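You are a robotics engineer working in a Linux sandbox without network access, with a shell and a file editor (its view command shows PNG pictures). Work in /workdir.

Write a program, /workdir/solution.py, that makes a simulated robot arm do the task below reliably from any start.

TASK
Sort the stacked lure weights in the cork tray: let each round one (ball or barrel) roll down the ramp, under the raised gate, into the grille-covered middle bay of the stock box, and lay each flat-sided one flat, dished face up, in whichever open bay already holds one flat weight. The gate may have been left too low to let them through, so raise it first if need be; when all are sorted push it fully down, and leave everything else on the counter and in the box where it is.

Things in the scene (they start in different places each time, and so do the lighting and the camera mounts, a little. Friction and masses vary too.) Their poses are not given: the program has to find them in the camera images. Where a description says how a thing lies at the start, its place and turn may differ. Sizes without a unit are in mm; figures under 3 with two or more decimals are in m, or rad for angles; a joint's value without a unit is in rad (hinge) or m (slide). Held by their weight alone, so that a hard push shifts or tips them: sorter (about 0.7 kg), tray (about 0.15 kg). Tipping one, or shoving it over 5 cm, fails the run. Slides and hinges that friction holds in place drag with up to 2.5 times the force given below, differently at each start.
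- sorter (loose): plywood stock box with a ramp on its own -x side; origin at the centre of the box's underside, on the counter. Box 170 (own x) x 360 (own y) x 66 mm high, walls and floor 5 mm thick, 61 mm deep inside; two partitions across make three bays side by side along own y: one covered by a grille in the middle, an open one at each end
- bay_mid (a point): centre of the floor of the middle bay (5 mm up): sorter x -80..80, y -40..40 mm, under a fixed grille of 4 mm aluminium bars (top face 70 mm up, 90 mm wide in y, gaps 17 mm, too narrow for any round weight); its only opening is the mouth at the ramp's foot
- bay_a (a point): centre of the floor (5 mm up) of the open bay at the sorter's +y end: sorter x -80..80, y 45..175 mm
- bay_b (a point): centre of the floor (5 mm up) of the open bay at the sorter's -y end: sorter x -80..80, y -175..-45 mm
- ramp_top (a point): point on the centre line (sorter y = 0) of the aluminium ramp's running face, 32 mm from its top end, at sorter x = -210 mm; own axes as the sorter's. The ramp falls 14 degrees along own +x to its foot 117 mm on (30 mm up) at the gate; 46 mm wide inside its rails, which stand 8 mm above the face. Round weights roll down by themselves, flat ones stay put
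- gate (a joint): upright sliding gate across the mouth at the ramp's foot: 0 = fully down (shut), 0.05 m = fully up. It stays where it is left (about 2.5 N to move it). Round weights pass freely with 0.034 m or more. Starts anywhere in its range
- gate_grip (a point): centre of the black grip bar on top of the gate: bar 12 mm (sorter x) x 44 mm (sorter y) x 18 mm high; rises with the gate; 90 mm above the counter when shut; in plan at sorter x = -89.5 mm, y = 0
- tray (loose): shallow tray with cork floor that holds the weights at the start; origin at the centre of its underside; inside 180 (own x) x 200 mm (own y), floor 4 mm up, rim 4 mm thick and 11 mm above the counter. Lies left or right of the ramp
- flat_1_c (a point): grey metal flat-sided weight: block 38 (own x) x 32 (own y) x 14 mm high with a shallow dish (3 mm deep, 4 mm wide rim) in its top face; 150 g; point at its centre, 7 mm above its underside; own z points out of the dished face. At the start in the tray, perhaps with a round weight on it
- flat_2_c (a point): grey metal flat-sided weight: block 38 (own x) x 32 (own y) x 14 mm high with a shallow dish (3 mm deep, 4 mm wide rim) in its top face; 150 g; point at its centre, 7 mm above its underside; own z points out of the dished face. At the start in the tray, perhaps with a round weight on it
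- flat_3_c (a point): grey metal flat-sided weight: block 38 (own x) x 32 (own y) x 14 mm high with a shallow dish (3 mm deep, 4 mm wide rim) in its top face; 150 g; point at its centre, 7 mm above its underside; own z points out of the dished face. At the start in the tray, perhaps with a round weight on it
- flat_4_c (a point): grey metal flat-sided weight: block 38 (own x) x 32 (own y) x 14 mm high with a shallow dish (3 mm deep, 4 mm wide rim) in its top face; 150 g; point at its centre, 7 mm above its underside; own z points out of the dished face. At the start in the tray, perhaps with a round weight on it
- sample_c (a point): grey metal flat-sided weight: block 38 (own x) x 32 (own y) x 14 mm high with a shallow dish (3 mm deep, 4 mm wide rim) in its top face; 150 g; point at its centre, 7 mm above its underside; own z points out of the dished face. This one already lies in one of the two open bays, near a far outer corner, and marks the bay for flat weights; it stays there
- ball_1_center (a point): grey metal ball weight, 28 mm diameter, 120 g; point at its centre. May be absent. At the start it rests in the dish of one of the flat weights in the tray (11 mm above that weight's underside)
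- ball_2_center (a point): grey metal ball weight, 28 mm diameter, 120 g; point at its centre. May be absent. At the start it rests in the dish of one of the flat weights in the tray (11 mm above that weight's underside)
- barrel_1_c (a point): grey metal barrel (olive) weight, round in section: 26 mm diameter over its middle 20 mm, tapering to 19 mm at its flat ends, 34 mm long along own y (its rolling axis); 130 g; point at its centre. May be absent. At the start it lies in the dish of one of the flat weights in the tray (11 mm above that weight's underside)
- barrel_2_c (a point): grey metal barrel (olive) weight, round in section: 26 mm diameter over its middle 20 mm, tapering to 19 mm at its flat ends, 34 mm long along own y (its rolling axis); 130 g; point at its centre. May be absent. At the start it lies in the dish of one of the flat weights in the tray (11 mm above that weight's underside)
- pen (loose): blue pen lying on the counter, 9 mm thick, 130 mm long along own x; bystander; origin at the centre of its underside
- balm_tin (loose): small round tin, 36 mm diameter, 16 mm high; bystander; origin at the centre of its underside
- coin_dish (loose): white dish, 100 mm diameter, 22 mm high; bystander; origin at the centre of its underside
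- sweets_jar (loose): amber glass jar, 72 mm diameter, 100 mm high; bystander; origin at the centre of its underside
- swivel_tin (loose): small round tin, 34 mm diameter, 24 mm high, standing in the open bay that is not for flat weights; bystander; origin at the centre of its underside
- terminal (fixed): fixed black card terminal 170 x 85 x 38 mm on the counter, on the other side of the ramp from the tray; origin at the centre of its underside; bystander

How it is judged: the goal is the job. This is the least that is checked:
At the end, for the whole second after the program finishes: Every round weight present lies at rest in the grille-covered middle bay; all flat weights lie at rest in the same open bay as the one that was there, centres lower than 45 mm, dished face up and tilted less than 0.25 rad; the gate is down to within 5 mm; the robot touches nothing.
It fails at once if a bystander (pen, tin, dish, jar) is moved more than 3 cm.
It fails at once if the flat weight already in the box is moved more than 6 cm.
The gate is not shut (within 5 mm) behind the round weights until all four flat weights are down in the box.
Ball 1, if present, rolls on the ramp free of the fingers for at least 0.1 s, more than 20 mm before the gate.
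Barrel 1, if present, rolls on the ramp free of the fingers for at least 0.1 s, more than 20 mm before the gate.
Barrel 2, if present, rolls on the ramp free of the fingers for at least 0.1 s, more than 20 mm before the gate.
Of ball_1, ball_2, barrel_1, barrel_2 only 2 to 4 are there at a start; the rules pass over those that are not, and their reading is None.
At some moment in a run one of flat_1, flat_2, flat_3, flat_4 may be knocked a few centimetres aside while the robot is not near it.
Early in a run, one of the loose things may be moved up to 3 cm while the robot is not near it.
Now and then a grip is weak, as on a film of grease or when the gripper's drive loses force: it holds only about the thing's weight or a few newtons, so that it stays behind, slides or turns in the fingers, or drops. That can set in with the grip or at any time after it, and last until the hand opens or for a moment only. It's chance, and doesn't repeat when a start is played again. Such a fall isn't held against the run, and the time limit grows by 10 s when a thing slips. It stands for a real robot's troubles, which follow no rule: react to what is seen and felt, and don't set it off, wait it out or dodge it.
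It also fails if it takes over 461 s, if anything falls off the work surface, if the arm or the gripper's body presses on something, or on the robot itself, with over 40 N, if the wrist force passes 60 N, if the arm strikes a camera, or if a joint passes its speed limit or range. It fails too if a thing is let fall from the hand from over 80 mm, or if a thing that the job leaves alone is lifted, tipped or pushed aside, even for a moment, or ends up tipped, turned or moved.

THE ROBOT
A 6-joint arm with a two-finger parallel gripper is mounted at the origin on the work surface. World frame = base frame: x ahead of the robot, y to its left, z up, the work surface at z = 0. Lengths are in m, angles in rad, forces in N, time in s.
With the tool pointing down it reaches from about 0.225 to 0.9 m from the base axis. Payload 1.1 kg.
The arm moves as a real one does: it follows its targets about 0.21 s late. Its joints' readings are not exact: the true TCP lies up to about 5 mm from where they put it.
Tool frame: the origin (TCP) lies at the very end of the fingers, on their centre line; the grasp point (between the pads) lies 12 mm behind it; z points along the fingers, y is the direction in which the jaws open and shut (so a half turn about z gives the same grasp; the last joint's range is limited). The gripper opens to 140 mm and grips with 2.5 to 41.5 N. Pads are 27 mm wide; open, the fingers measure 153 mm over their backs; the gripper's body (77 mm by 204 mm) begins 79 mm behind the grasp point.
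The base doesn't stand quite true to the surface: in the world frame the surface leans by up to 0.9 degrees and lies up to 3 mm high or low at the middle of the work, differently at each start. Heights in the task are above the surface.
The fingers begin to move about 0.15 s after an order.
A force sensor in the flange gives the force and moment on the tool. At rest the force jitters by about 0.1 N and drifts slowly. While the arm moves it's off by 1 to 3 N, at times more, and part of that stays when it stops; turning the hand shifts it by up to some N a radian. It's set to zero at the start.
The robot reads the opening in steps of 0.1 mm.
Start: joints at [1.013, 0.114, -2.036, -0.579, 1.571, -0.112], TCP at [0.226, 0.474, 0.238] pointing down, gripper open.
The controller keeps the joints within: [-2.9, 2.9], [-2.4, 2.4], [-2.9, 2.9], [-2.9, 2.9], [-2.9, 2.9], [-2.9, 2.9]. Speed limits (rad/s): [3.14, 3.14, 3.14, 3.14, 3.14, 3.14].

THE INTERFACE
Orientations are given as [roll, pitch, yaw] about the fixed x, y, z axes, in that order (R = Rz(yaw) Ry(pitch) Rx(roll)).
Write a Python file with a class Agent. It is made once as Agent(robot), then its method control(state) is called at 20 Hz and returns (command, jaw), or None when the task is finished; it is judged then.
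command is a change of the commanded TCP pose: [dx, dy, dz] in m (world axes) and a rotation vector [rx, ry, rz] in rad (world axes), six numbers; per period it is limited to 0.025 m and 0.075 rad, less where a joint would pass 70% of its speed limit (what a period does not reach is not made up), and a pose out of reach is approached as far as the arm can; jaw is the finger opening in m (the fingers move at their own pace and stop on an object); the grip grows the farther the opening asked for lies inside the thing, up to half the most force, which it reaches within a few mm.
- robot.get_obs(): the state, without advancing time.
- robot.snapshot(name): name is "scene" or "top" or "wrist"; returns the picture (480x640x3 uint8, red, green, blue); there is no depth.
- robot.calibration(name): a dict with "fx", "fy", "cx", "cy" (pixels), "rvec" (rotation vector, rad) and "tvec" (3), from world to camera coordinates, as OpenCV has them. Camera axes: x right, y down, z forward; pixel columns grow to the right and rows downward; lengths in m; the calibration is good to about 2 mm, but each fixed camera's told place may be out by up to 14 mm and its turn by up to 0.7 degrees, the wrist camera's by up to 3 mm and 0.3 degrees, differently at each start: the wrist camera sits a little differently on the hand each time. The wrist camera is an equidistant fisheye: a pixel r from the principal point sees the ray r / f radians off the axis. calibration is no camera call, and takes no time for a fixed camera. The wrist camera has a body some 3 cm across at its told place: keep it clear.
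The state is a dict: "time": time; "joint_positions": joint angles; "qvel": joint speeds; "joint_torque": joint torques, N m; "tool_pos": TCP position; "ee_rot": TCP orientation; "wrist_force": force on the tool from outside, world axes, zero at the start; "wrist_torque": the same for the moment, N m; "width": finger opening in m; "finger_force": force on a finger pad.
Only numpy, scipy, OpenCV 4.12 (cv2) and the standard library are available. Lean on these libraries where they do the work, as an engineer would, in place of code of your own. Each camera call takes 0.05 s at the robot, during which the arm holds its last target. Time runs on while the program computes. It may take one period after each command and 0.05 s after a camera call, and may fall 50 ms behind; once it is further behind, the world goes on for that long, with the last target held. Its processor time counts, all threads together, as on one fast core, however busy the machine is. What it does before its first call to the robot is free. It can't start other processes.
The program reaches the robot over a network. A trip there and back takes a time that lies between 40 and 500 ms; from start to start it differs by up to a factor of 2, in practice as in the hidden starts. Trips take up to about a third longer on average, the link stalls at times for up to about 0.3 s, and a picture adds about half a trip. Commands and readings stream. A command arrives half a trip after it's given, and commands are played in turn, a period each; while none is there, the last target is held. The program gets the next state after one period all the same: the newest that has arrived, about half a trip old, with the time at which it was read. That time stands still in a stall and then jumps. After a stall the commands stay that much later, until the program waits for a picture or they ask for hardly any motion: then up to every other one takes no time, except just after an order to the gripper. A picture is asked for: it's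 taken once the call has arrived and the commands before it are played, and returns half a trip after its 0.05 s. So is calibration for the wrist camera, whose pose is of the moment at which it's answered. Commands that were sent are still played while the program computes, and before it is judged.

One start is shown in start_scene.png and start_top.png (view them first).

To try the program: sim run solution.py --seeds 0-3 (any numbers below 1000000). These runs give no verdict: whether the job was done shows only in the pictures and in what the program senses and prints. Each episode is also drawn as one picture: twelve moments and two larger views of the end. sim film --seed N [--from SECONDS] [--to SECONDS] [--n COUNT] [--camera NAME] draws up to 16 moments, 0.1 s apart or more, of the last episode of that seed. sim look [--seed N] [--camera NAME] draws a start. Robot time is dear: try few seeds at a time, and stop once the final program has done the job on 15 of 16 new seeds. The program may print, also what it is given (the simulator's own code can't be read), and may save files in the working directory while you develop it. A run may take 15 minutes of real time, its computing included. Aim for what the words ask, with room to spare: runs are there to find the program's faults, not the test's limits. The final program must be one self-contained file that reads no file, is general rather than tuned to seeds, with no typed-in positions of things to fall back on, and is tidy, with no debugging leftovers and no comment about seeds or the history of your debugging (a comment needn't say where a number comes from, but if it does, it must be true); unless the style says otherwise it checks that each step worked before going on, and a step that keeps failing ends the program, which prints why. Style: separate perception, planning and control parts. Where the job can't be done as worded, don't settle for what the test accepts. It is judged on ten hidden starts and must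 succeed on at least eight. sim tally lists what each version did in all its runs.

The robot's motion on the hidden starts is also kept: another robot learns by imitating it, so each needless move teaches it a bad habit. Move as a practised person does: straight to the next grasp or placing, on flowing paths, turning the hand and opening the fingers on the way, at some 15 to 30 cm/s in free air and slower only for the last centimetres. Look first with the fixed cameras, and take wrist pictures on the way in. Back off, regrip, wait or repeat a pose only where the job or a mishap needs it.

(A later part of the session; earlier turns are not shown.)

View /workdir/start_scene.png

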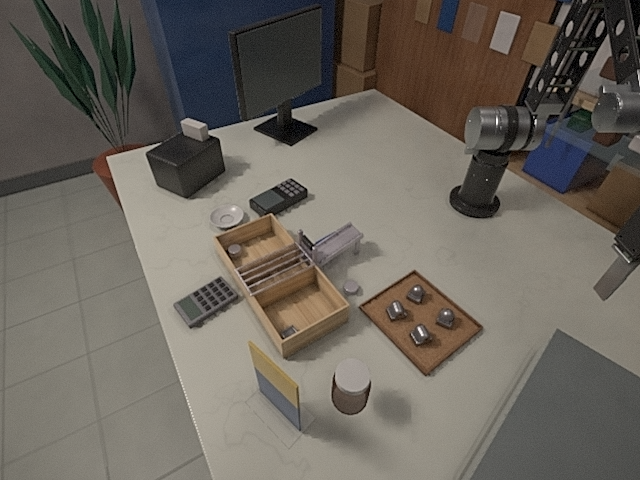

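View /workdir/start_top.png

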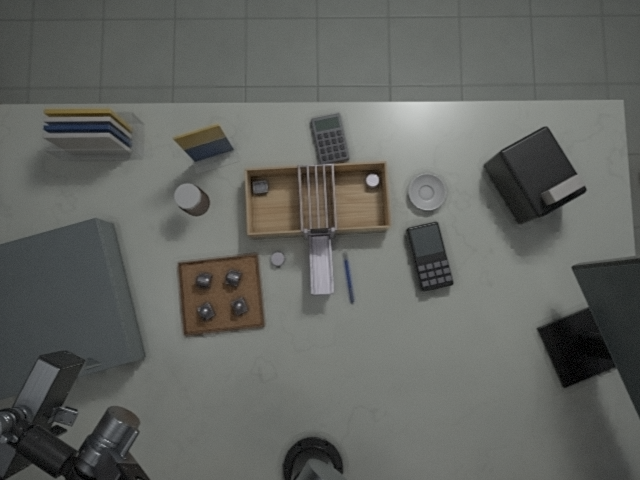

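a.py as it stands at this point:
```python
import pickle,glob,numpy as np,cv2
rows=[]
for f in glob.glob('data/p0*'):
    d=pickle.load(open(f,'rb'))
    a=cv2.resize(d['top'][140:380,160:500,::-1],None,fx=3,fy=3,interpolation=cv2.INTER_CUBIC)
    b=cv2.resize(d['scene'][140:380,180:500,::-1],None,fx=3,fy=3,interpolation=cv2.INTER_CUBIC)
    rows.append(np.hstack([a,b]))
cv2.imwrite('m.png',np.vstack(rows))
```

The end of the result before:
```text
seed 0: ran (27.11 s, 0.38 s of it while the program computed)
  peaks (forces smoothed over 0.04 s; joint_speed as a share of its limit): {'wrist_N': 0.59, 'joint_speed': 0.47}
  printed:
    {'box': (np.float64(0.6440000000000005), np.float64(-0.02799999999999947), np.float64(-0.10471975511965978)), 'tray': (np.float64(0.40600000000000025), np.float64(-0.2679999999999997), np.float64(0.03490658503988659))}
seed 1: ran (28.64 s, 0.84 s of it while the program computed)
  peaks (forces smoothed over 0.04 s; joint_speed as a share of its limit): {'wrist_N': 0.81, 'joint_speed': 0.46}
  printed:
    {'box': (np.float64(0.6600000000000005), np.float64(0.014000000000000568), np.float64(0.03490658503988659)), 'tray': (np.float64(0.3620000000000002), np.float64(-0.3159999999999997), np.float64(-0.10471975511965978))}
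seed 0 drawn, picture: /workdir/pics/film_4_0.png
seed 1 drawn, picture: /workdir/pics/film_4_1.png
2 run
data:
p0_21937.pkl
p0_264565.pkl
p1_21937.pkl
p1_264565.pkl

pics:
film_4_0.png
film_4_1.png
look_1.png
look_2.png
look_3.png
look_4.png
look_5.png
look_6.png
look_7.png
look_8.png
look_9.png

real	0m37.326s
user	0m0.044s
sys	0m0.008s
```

```bash
cd /workdir; cat > a.py <<'E'
import pickle,glob,numpy as np,cv2
np.set_printoptions(precision=4,suppress=True,linewidth=200)
for n,f in enumerate(sorted(glob.glob('data/p1*'))):
    d=pickle.load(open(f,'rb'))
    I=[s['img'][...,::-1] for s in d['shots'][3:]]
    print([(s['tag'],round(s['st']['time']-s['st0']['time'],2),round(s['st2']['time']-s['st']['time'],2)) for s in d['shots']])
    cv2.imwrite(f'm{n}.png',np.vstack([np.hstack(I[k*3:k*3+3]) for k in range(3)]))
for st,p,y,j in d['log'][50:165:2]: print(round(st['time'],3),p,(st['tool_pos']-p)*1000,st['wrist_force'],st['width'])
E
python3 a.py
```

View /workdir/m0.png

View /workdir/m1.png

View /workdir/pics/film_4_0.png

```text
[('start', 0.46, 0.0), ('start', 0.67, 0.0), ('start', 0.65, 0.41), ('gate90', 0.66, 0.41), ('ramp', 0.67, 0.41), ('ramp', 0.66, 0.0), ('tray_hi', 0.68, 0.41), ('tray', 0.66, 0.0), ('tray_lo', 0.66, 0.42), ('tray_lo2', 0.67, 0.41), ('tray', 0.66, 0.0), ('bay', 0.67, 0.41)]
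[('start', 0.42, 0.0), ('start', 0.59, 0.0), ('start', 0.59, 0.37), ('gate90', 0.61, 0.37), ('ramp', 0.6, 0.37), ('ramp', 0.61, 0.0), ('tray_hi', 0.62, 0.36), ('tray', 0.58, 0.0), ('tray_lo', 0.58, 0.38), ('tray_lo2', 0.59, 0.37), ('tray', 0.59, 0.0), ('bay', 0.61, 0.37)]
4.833 [ 0.5457 -0.0055  0.1913] [-73.2892 111.6354  11.7131] [-2.3572  0.2195 -0.7414] 0.13968
4.933 [ 0.5501 -0.0121  0.1906] [-61.4914  93.5162   9.9366] [-1.9818  1.2921 -0.0166] 0.13968
5.033 [ 0.5528 -0.0161  0.1902] [-49.6175  75.2482   8.1221] [-2.0241 -0.1357 -0.4268] 0.13968
5.133 [ 0.5541 -0.018   0.1901] [-38.1908  57.6344   6.3647] [-3.9771 -0.2029 -1.4108] 0.13968
5.233 [ 0.5545 -0.0186  0.19  ] [-27.7068  41.5966   4.8095] [-2.4416 -0.4457 -0.5011] 0.13968
5.333 [ 0.5545 -0.0186  0.19  ] [-18.7375  28.0845   3.6072] [-3.2943  0.2698 -0.7465] 0.13968
5.433 [ 0.5545 -0.0186  0.19  ] [-11.6     17.7296   2.7224] [-3.0987 -0.3379 -0.446 ] 0.13968
5.542 [ 0.5545 -0.0186  0.19  ] [-6.1541  9.9464  1.8513] [-3.1329  0.1106 -0.1453] 0.13968
5.633 [ 0.5545 -0.0186  0.19  ] [-3.1641  5.737   1.3416] [-3.8109  0.5921 -0.3461] 0.13968
5.742 [ 0.5545 -0.0186  0.19  ] [-1.1686  2.947   1.027 ] [-2.7859  0.0357  0.2259] 0.13968
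5.842 [ 0.5545 -0.0186  0.19  ] [-0.3121  1.7866  0.9226] [-3.0188  0.4567 -0.397 ] 0.13968
5.933 [ 0.5545 -0.0186  0.19  ] [0.0803 1.3145 0.9161] [-3.0538  0.6345 -0.3456] 0.13968
7.008 [ 0.5535 -0.0185  0.1894] [1.4229 0.5385 1.3312] [-3.149   0.5736 -0.3325] 0.13968
7.117 [ 0.5503 -0.0181  0.1875] [4.6282 0.1942 3.2137] [-3.1401  0.6483 -0.4446] 0.13968
7.208 [ 0.5441 -0.0175  0.1839] [10.7422 -0.4468  6.8   ] [-3.3326  0.6509 -0.4033] 0.13968
7.317 [ 0.535  -0.0165  0.1786] [19.8651 -1.4117 12.1564] [-3.2281  0.6599 -0.4579] 0.13968
7.408 [ 0.5233 -0.0153  0.1717] [31.6156 -2.6456 19.0484] [-3.3366  0.6094 -0.3574] 0.13968
7.517 [ 0.5096 -0.0139  0.1636] [45.3138 -4.0837 27.0768] [-2.6287  0.7652 -0.1307] 0.127728
7.608 [ 0.4948 -0.0123  0.155 ] [58.8683 -5.4642 34.5945] [-2.6076  0.5946 -0.4237] 0.10900800000000001
7.708 [ 0.4801 -0.0108  0.1464] [70.0727 -6.6907 40.9321] [-2.2997  0.8896 -0.3405] 0.08726400000000001
7.808 [ 0.4664 -0.0093  0.1383] [77.9401 -7.5505 45.5407] [-0.7713  0.4704 -0.2242] 0.066528
7.917 [ 0.4546 -0.0081  0.1314] [80.3304 -7.8084 46.9213] [-0.5157  1.9221  0.701 ] 0.060624000000000004
8.017 [ 0.4455 -0.0071  0.1261] [78.3223 -7.6008 45.7083] [ 0.504  -0.6282 -0.1971] 0.060048000000000004
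8.108 [ 0.4394 -0.0065  0.1225] [73.0596 -7.0565 42.6043] [ 1.6945 -0.5532  0.7032] 0.060048000000000004
8.208 [ 0.4362 -0.0062  0.1206] [62.6393 -5.9617 36.4609] [ 1.2486 -0.2096  0.8178] 0.060048000000000004
8.308 [ 0.4352 -0.0061  0.12  ] [49.5224 -4.5773 28.7325] [ 3.4027 -1.9879 -0.0209] 0.060048000000000004
8.408 [ 0.4352 -0.006   0.12  ] [36.1443 -3.1694 20.902 ] [ 4.6558 -2.8217  0.214 ] 0.060048000000000004
8.517 [ 0.4352 -0.006   0.12  ] [23.4319 -1.8267 13.4932] [ 4.6635 -3.2474 -0.089 ] 0.060048000000000004
8.608 [ 0.4352 -0.006   0.12  ] [14.8048 -0.9132  8.5029] [ 5.7744 -5.2457 -1.0957] 0.060048000000000004
8.708 [ 0.4352 -0.006   0.12  ] [ 8.0131 -0.1939  4.5924] [ 6.3546 -5.6139  0.502 ] 0.060048000000000004
8.808 [ 0.4352 -0.006   0.12  ] [3.9272 0.235  2.2661] [ 6.6027 -5.2319 -0.4935] 0.060048000000000004
8.908 [ 0.4352 -0.006   0.12  ] [2.0047 0.4265 1.2102] [ 6.657  -5.9813 -0.0003] 0.060048000000000004
9.008 [ 0.4351 -0.0061  0.12  ] [1.2623 0.5499 0.9236] [ 6.4456 -6.1182  0.268 ] 0.060048000000000004
10.675 [ 0.4349 -0.007   0.12  ] [0.6207 1.6061 0.6973] [ 6.6078 -6.1367  0.1951] 0.060048000000000004
10.775 [ 0.4342 -0.0103  0.1202] [1.3444 4.8193 0.5707] [ 6.7393 -6.127   0.1438] 0.060048000000000004
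10.883 [ 0.4328 -0.0167  0.1204] [ 2.7891 11.2294  0.3241] [ 6.6292 -6.1614  0.3683] 0.060048000000000004
10.975 [ 0.4305 -0.0267  0.1208] [ 5.0627 21.2908 -0.057 ] [ 6.6782 -6.4142  0.1955] 0.060048000000000004
11.083 [ 0.4274 -0.0405  0.1213] [ 8.1834 35.1225 -0.5853] [ 6.7309 -6.3181 -0.0035] 0.060048000000000004
11.175 [ 0.4235 -0.0578  0.122 ] [12.0619 52.1529 -1.2366] [ 6.3459 -6.1114 -0.1378] 0.060048000000000004
11.283 [ 0.4189 -0.0781  0.1228] [16.2619 70.9717 -1.9735] [ 6.1757 -5.7633 -0.377 ] 0.060048000000000004
11.375 [ 0.4138 -0.1007  0.1236] [20.6722 90.4399 -2.7082] [ 6.4676 -5.6702 -0.1819] 0.060048000000000004
11.483 [ 0.4083 -0.1248  0.1245] [ 24.6396 107.6516  -3.3382] [ 6.5282 -5.0995 -1.0987] 0.060048000000000004
11.583 [ 0.4028 -0.1493  0.1255] [ 28.1206 122.2937  -3.8302] [ 6.5328 -4.8197 -0.489 ] 0.060048000000000004
11.683 [ 0.3974 -0.1733  0.1264] [ 30.8674 132.9671  -4.0835] [ 6.8637 -5.8178  0.7567] 0.060048000000000004
11.783 [ 0.3923 -0.1959  0.1272] [ 32.5473 138.9104  -4.1687] [ 7.3838 -5.7713 -0.0907] 0.060048000000000004
11.875 [ 0.3877 -0.2162  0.128 ] [ 33.2428 141.4298  -4.2613] [ 6.2813 -5.8737 -0.2302] 0.060048000000000004
11.975 [ 0.3838 -0.2335  0.1287] [ 32.2479 137.1717  -4.1903] [ 6.8144 -5.9524 -0.3933] 0.060048000000000004
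12.075 [ 0.3807 -0.2473  0.1292] [ 29.3305 128.2245  -4.4733] [ 6.8524 -4.537  -0.484 ] 0.060048000000000004
12.183 [ 0.3784 -0.2574  0.1296] [ 25.918  112.4945  -3.366 ] [ 6.9253 -4.9655  0.0412] 0.060048000000000004
12.283 [ 0.3769 -0.2638  0.1298] [22.178  95.388  -2.4322] [ 6.6029 -4.9649 -0.4672] 0.060048000000000004
12.375 [ 0.3762 -0.267   0.13  ] [18.1989 78.1684 -1.7747] [ 6.0631 -4.9458 -0.694 ] 0.060048000000000004
12.483 [ 0.376 -0.268  0.13 ] [13.2845 57.1897 -1.0076] [ 6.4295 -4.215   0.3817] 0.060048000000000004
12.583 [ 0.376 -0.268  0.13 ] [ 9.1675 39.8386 -0.3726] [ 6.6656 -4.5202 -0.4114] 0.060048000000000004
12.675 [ 0.376 -0.268  0.13 ] [ 6.0396 26.758   0.1089] [ 5.8597 -5.3272 -0.4462] 0.060048000000000004
12.783 [ 0.376 -0.268  0.13 ] [ 3.2948 15.1673  0.4694] [ 6.0921 -4.7044 -0.0035] 0.060048000000000004
12.875 [ 0.376 -0.268  0.13 ] [1.9295 8.5709 0.6237] [ 5.9114 -5.074  -0.0595] 0.060048000000000004
12.975 [ 0.376 -0.268  0.13 ] [1.0884 4.3489 0.6803] [ 6.7836 -5.3402  0.0451] 0.060048000000000004
13.075 [ 0.376 -0.268  0.13 ] [0.7144 2.369  0.7071] [ 6.8897 -4.6335 -0.1338] 0.060048000000000004
```

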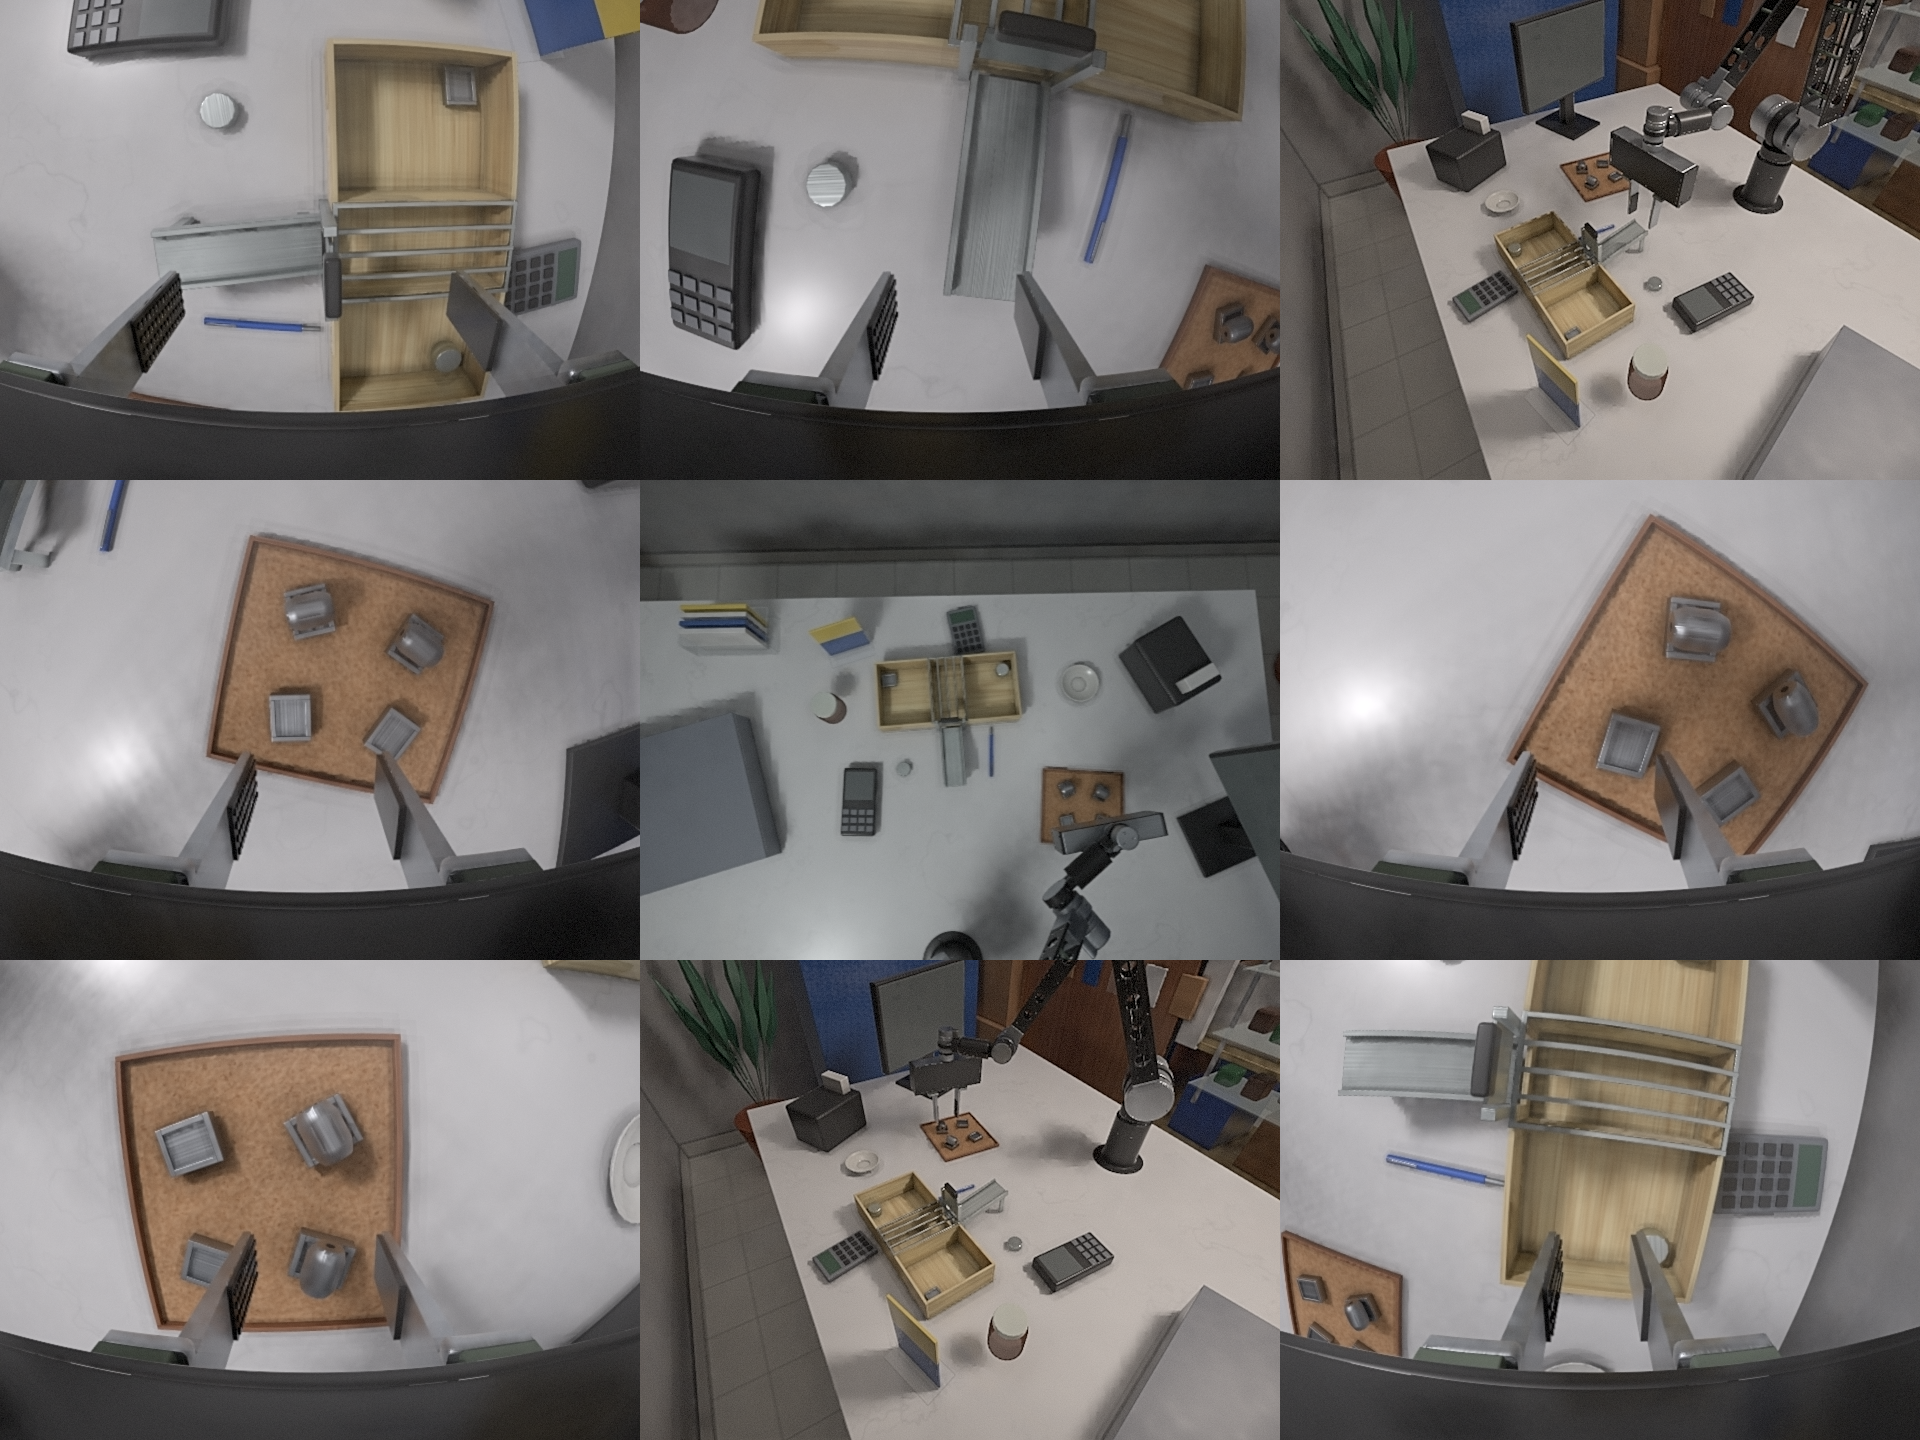

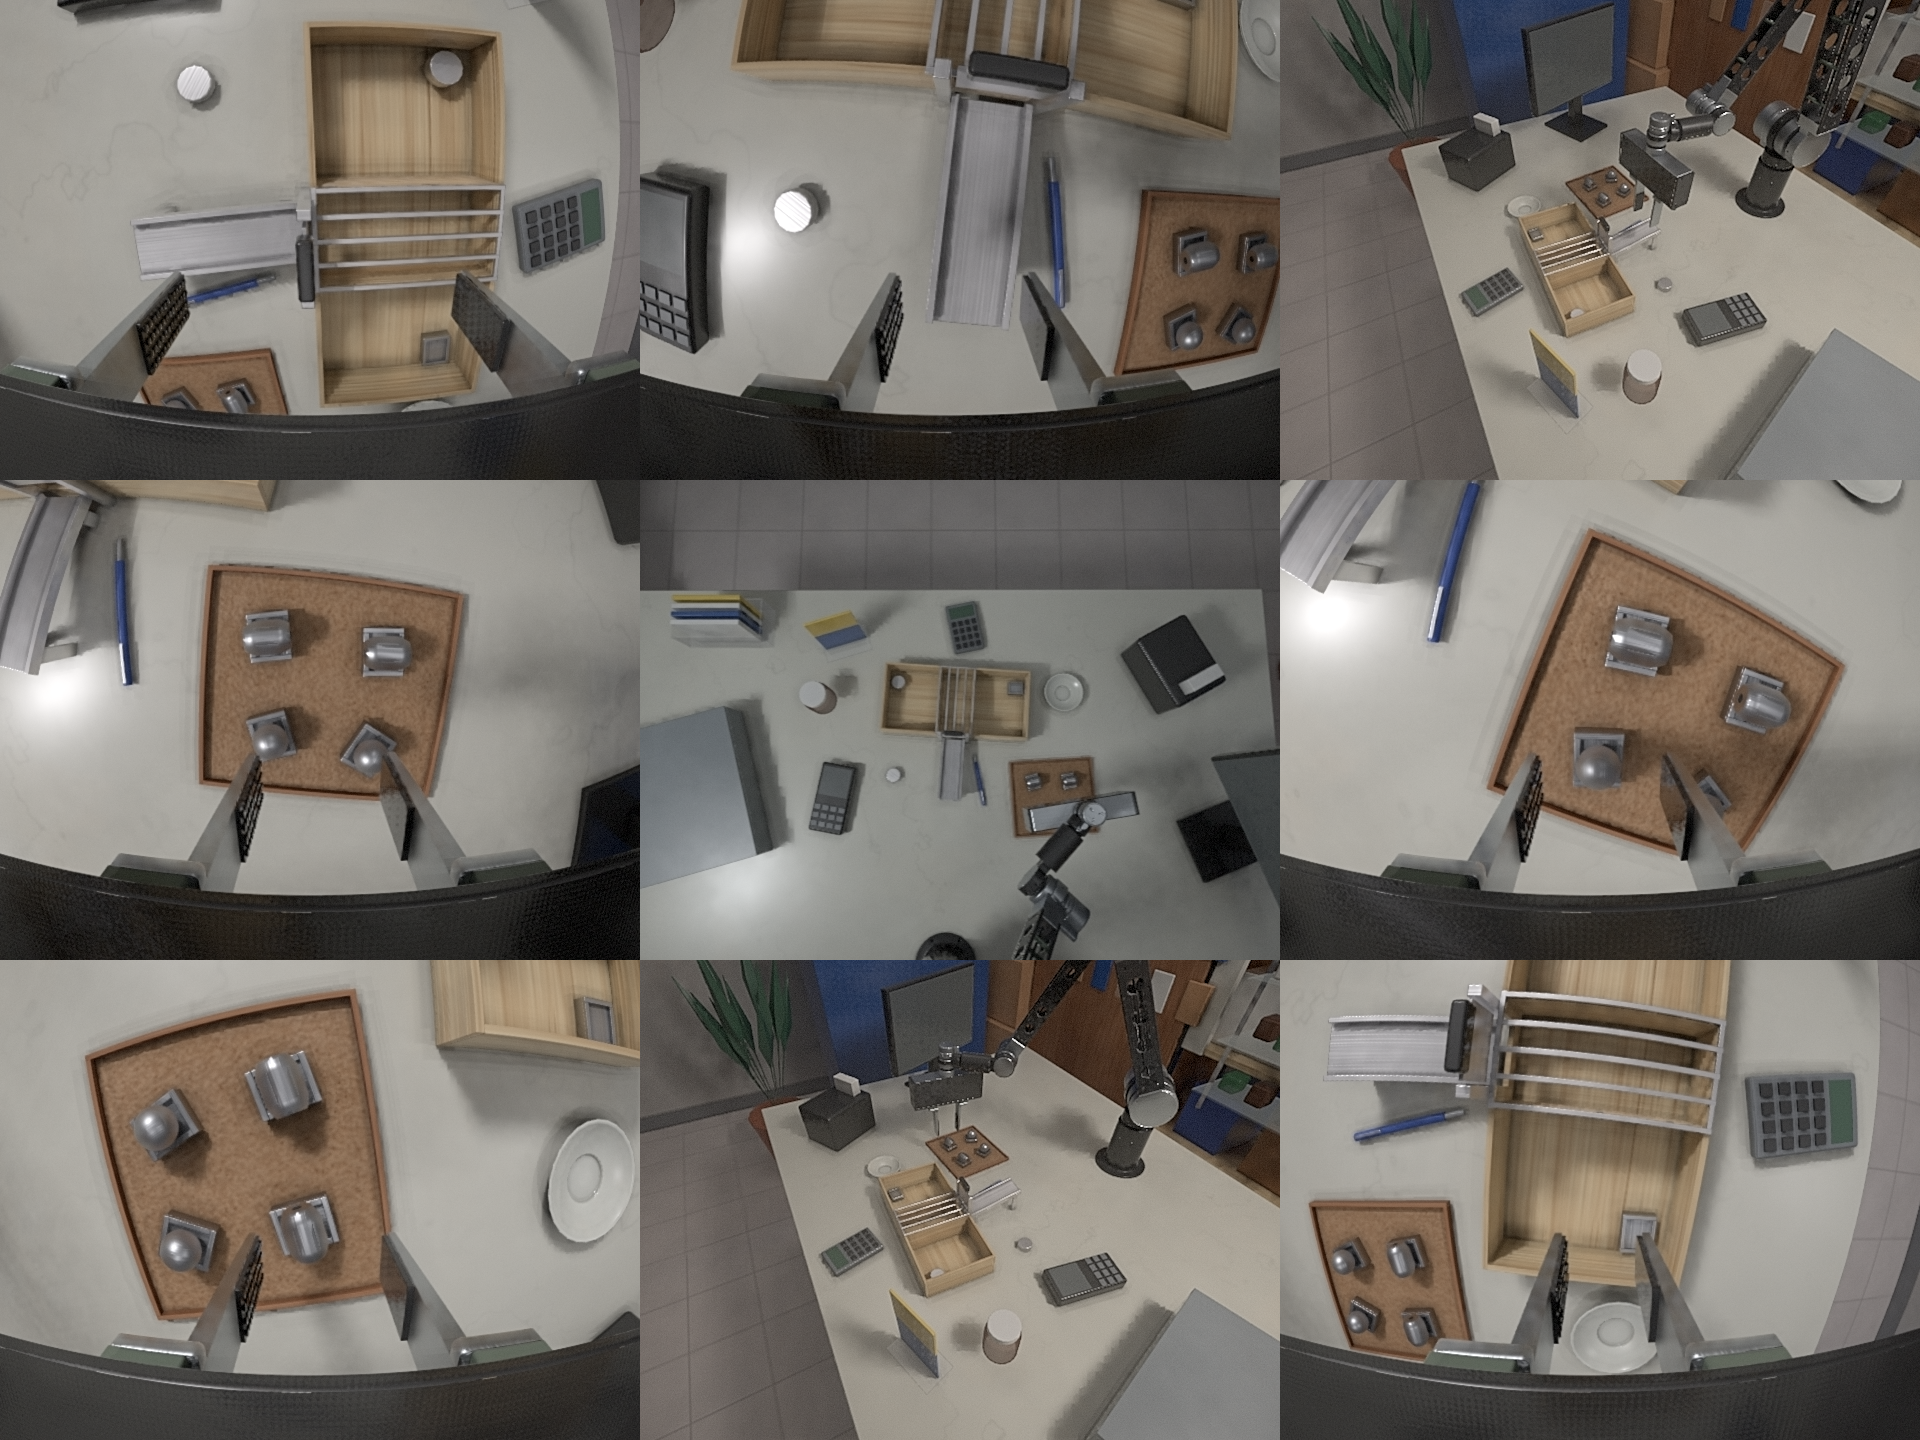

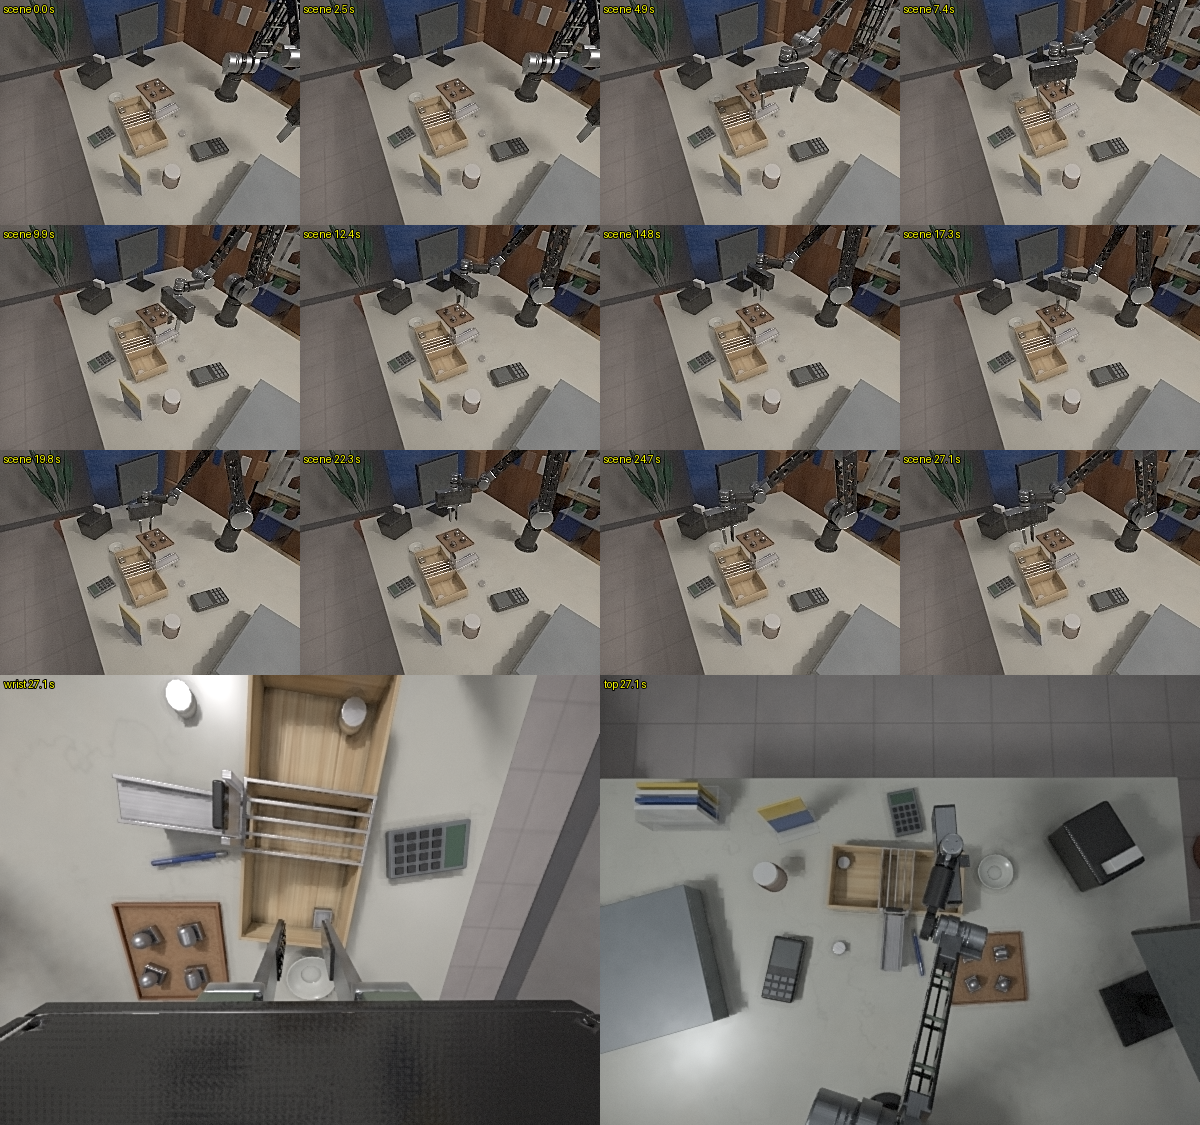

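```bash
cd /workdir; cat > a.py <<'E'
import pickle,glob,numpy as np,cv2
from scipy.spatial.transform import Rotation as Ro
np.set_printoptions(precision=4,suppress=True,linewidth=200)
rows=[];r2=[]
for n,f in enumerate(sorted(glob.glob('data/p1*'))):
    d=pickle.load(open(f,'rb'))
    for s in d['shots']:
        if s['cam']=='wrist':
            k=s['cal'];R=Ro.from_rotvec(k['rvec']).as_matrix();C=-R.T@k['tvec'];T=Ro.from_euler('xyz',s['st2']['ee_rot']).as_matrix()
            print(s['tag'],T.T@(C-s['st2']['tool_pos']),(T.T@R.T)[0],s['st']['tool_pos'],s['st2']['tool_pos'],s['st']['ee_rot'])
    im=d['shots'][2]['img'][...,::-1]
    z=lambda a,k:cv2.resize(a,None,fx=k,fy=k,interpolation=cv2.INTER_CUBIC)
    rows.append(np.hstack([z(im[260:390,70:200],7),z(im[260:390,440:570],7)]))
    im=d['shots'][9]['img'][60:360,110:400]
    g=im.astype('f4');g=cv2.GaussianBlur(g,(0,0),.7);c=(g[...,0]-g[...,2])/(g[...,0]+g[...,2]+8)
    r2.append(np.hstack([z(im[...,::-1],3),z(cv2.cvtColor(np.uint8(np.clip(c*500+50,0,255)),8),3)]))
cv2.imwrite('m0.png',np.vstack(rows));cv2.imwrite('m1.png',np.vstack(r2))
E
python3 a.py
```

View /workdir/m0.png

View /workdir/m1.png

```text
start [ 0.0774 -0.0018 -0.1722] [ 0.0006 -0.9645 -0.264 ] [0.2259 0.473  0.2374] [0.2259 0.473  0.2374] [-3.1412  0.0029  1.125 ]
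gate90 [ 0.0774 -0.0018 -0.1722] [ 0.0006 -0.9645 -0.264 ] [0.5705 0.0115 0.1911] [0.5705 0.0115 0.1911] [3.1416 0.0001 1.6057]
ramp [ 0.0774 -0.0018 -0.1722] [ 0.0006 -0.9645 -0.264 ] [0.4506 0.0073 0.1211] [0.4505 0.0073 0.1211] [3.1415 0.0001 0.1964]
tray_hi [ 0.0774 -0.0018 -0.1722] [ 0.0006 -0.9645 -0.264 ] [ 0.3324 -0.3153  0.1311] [ 0.3324 -0.3153  0.1311] [-3.1415  0.      0.1615]
tray_lo [ 0.0774 -0.0018 -0.1722] [ 0.0006 -0.9645 -0.264 ] [ 0.3224 -0.2754  0.0711] [ 0.3224 -0.2753  0.0711] [3.1415 0.0001 0.4614]
tray_lo2 [ 0.0774 -0.0018 -0.1722] [ 0.0006 -0.9645 -0.264 ] [ 0.4024 -0.3553  0.0711] [ 0.4024 -0.3554  0.0711] [-3.1415  0.0002  1.4614]
bay [ 0.0774 -0.0018 -0.1722] [ 0.0006 -0.9645 -0.264 ] [ 0.6642 -0.0953  0.1711] [ 0.6642 -0.0953  0.1711] [-3.1416  0.0001  1.767 ]
start [ 0.0774 -0.0018 -0.1722] [ 0.0006 -0.9645 -0.264 ] [0.2259 0.473  0.2377] [0.2259 0.473  0.2377] [-3.1413  0.0022  1.125 ]
gate90 [ 0.0774 -0.0018 -0.1722] [ 0.0006 -0.9645 -0.264 ] [ 0.5549 -0.0179  0.1907] [ 0.5549 -0.018   0.1907] [3.1416 0.0001 1.4661]
ramp [ 0.0774 -0.0018 -0.1722] [ 0.0006 -0.9645 -0.264 ] [ 0.4356 -0.0054  0.1208] [ 0.4355 -0.0054  0.1207] [3.1415 0.0001 0.0567]
tray_hi [ 0.0774 -0.0018 -0.1722] [ 0.0006 -0.9645 -0.2639] [ 0.3764 -0.2673  0.1307] [ 0.3764 -0.2674  0.1307] [-3.1415 -0.      0.1615]
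tray_lo [ 0.0774 -0.0018 -0.1722] [ 0.0006 -0.9645 -0.2639] [ 0.3664 -0.2274  0.0708] [ 0.3664 -0.2274  0.0707] [3.1415 0.0001 0.4614]
tray_lo2 [ 0.0774 -0.0018 -0.1722] [ 0.0006 -0.9645 -0.264 ] [ 0.4464 -0.3073  0.0707] [ 0.4464 -0.3074  0.0707] [3.1416 0.0001 1.4614]
bay [ 0.0774 -0.0018 -0.1722] [ 0.0006 -0.9645 -0.2639] [ 0.6329 -0.1368  0.1707] [ 0.6329 -0.1368  0.1707] [-3.1416  0.0001  1.6274]
```

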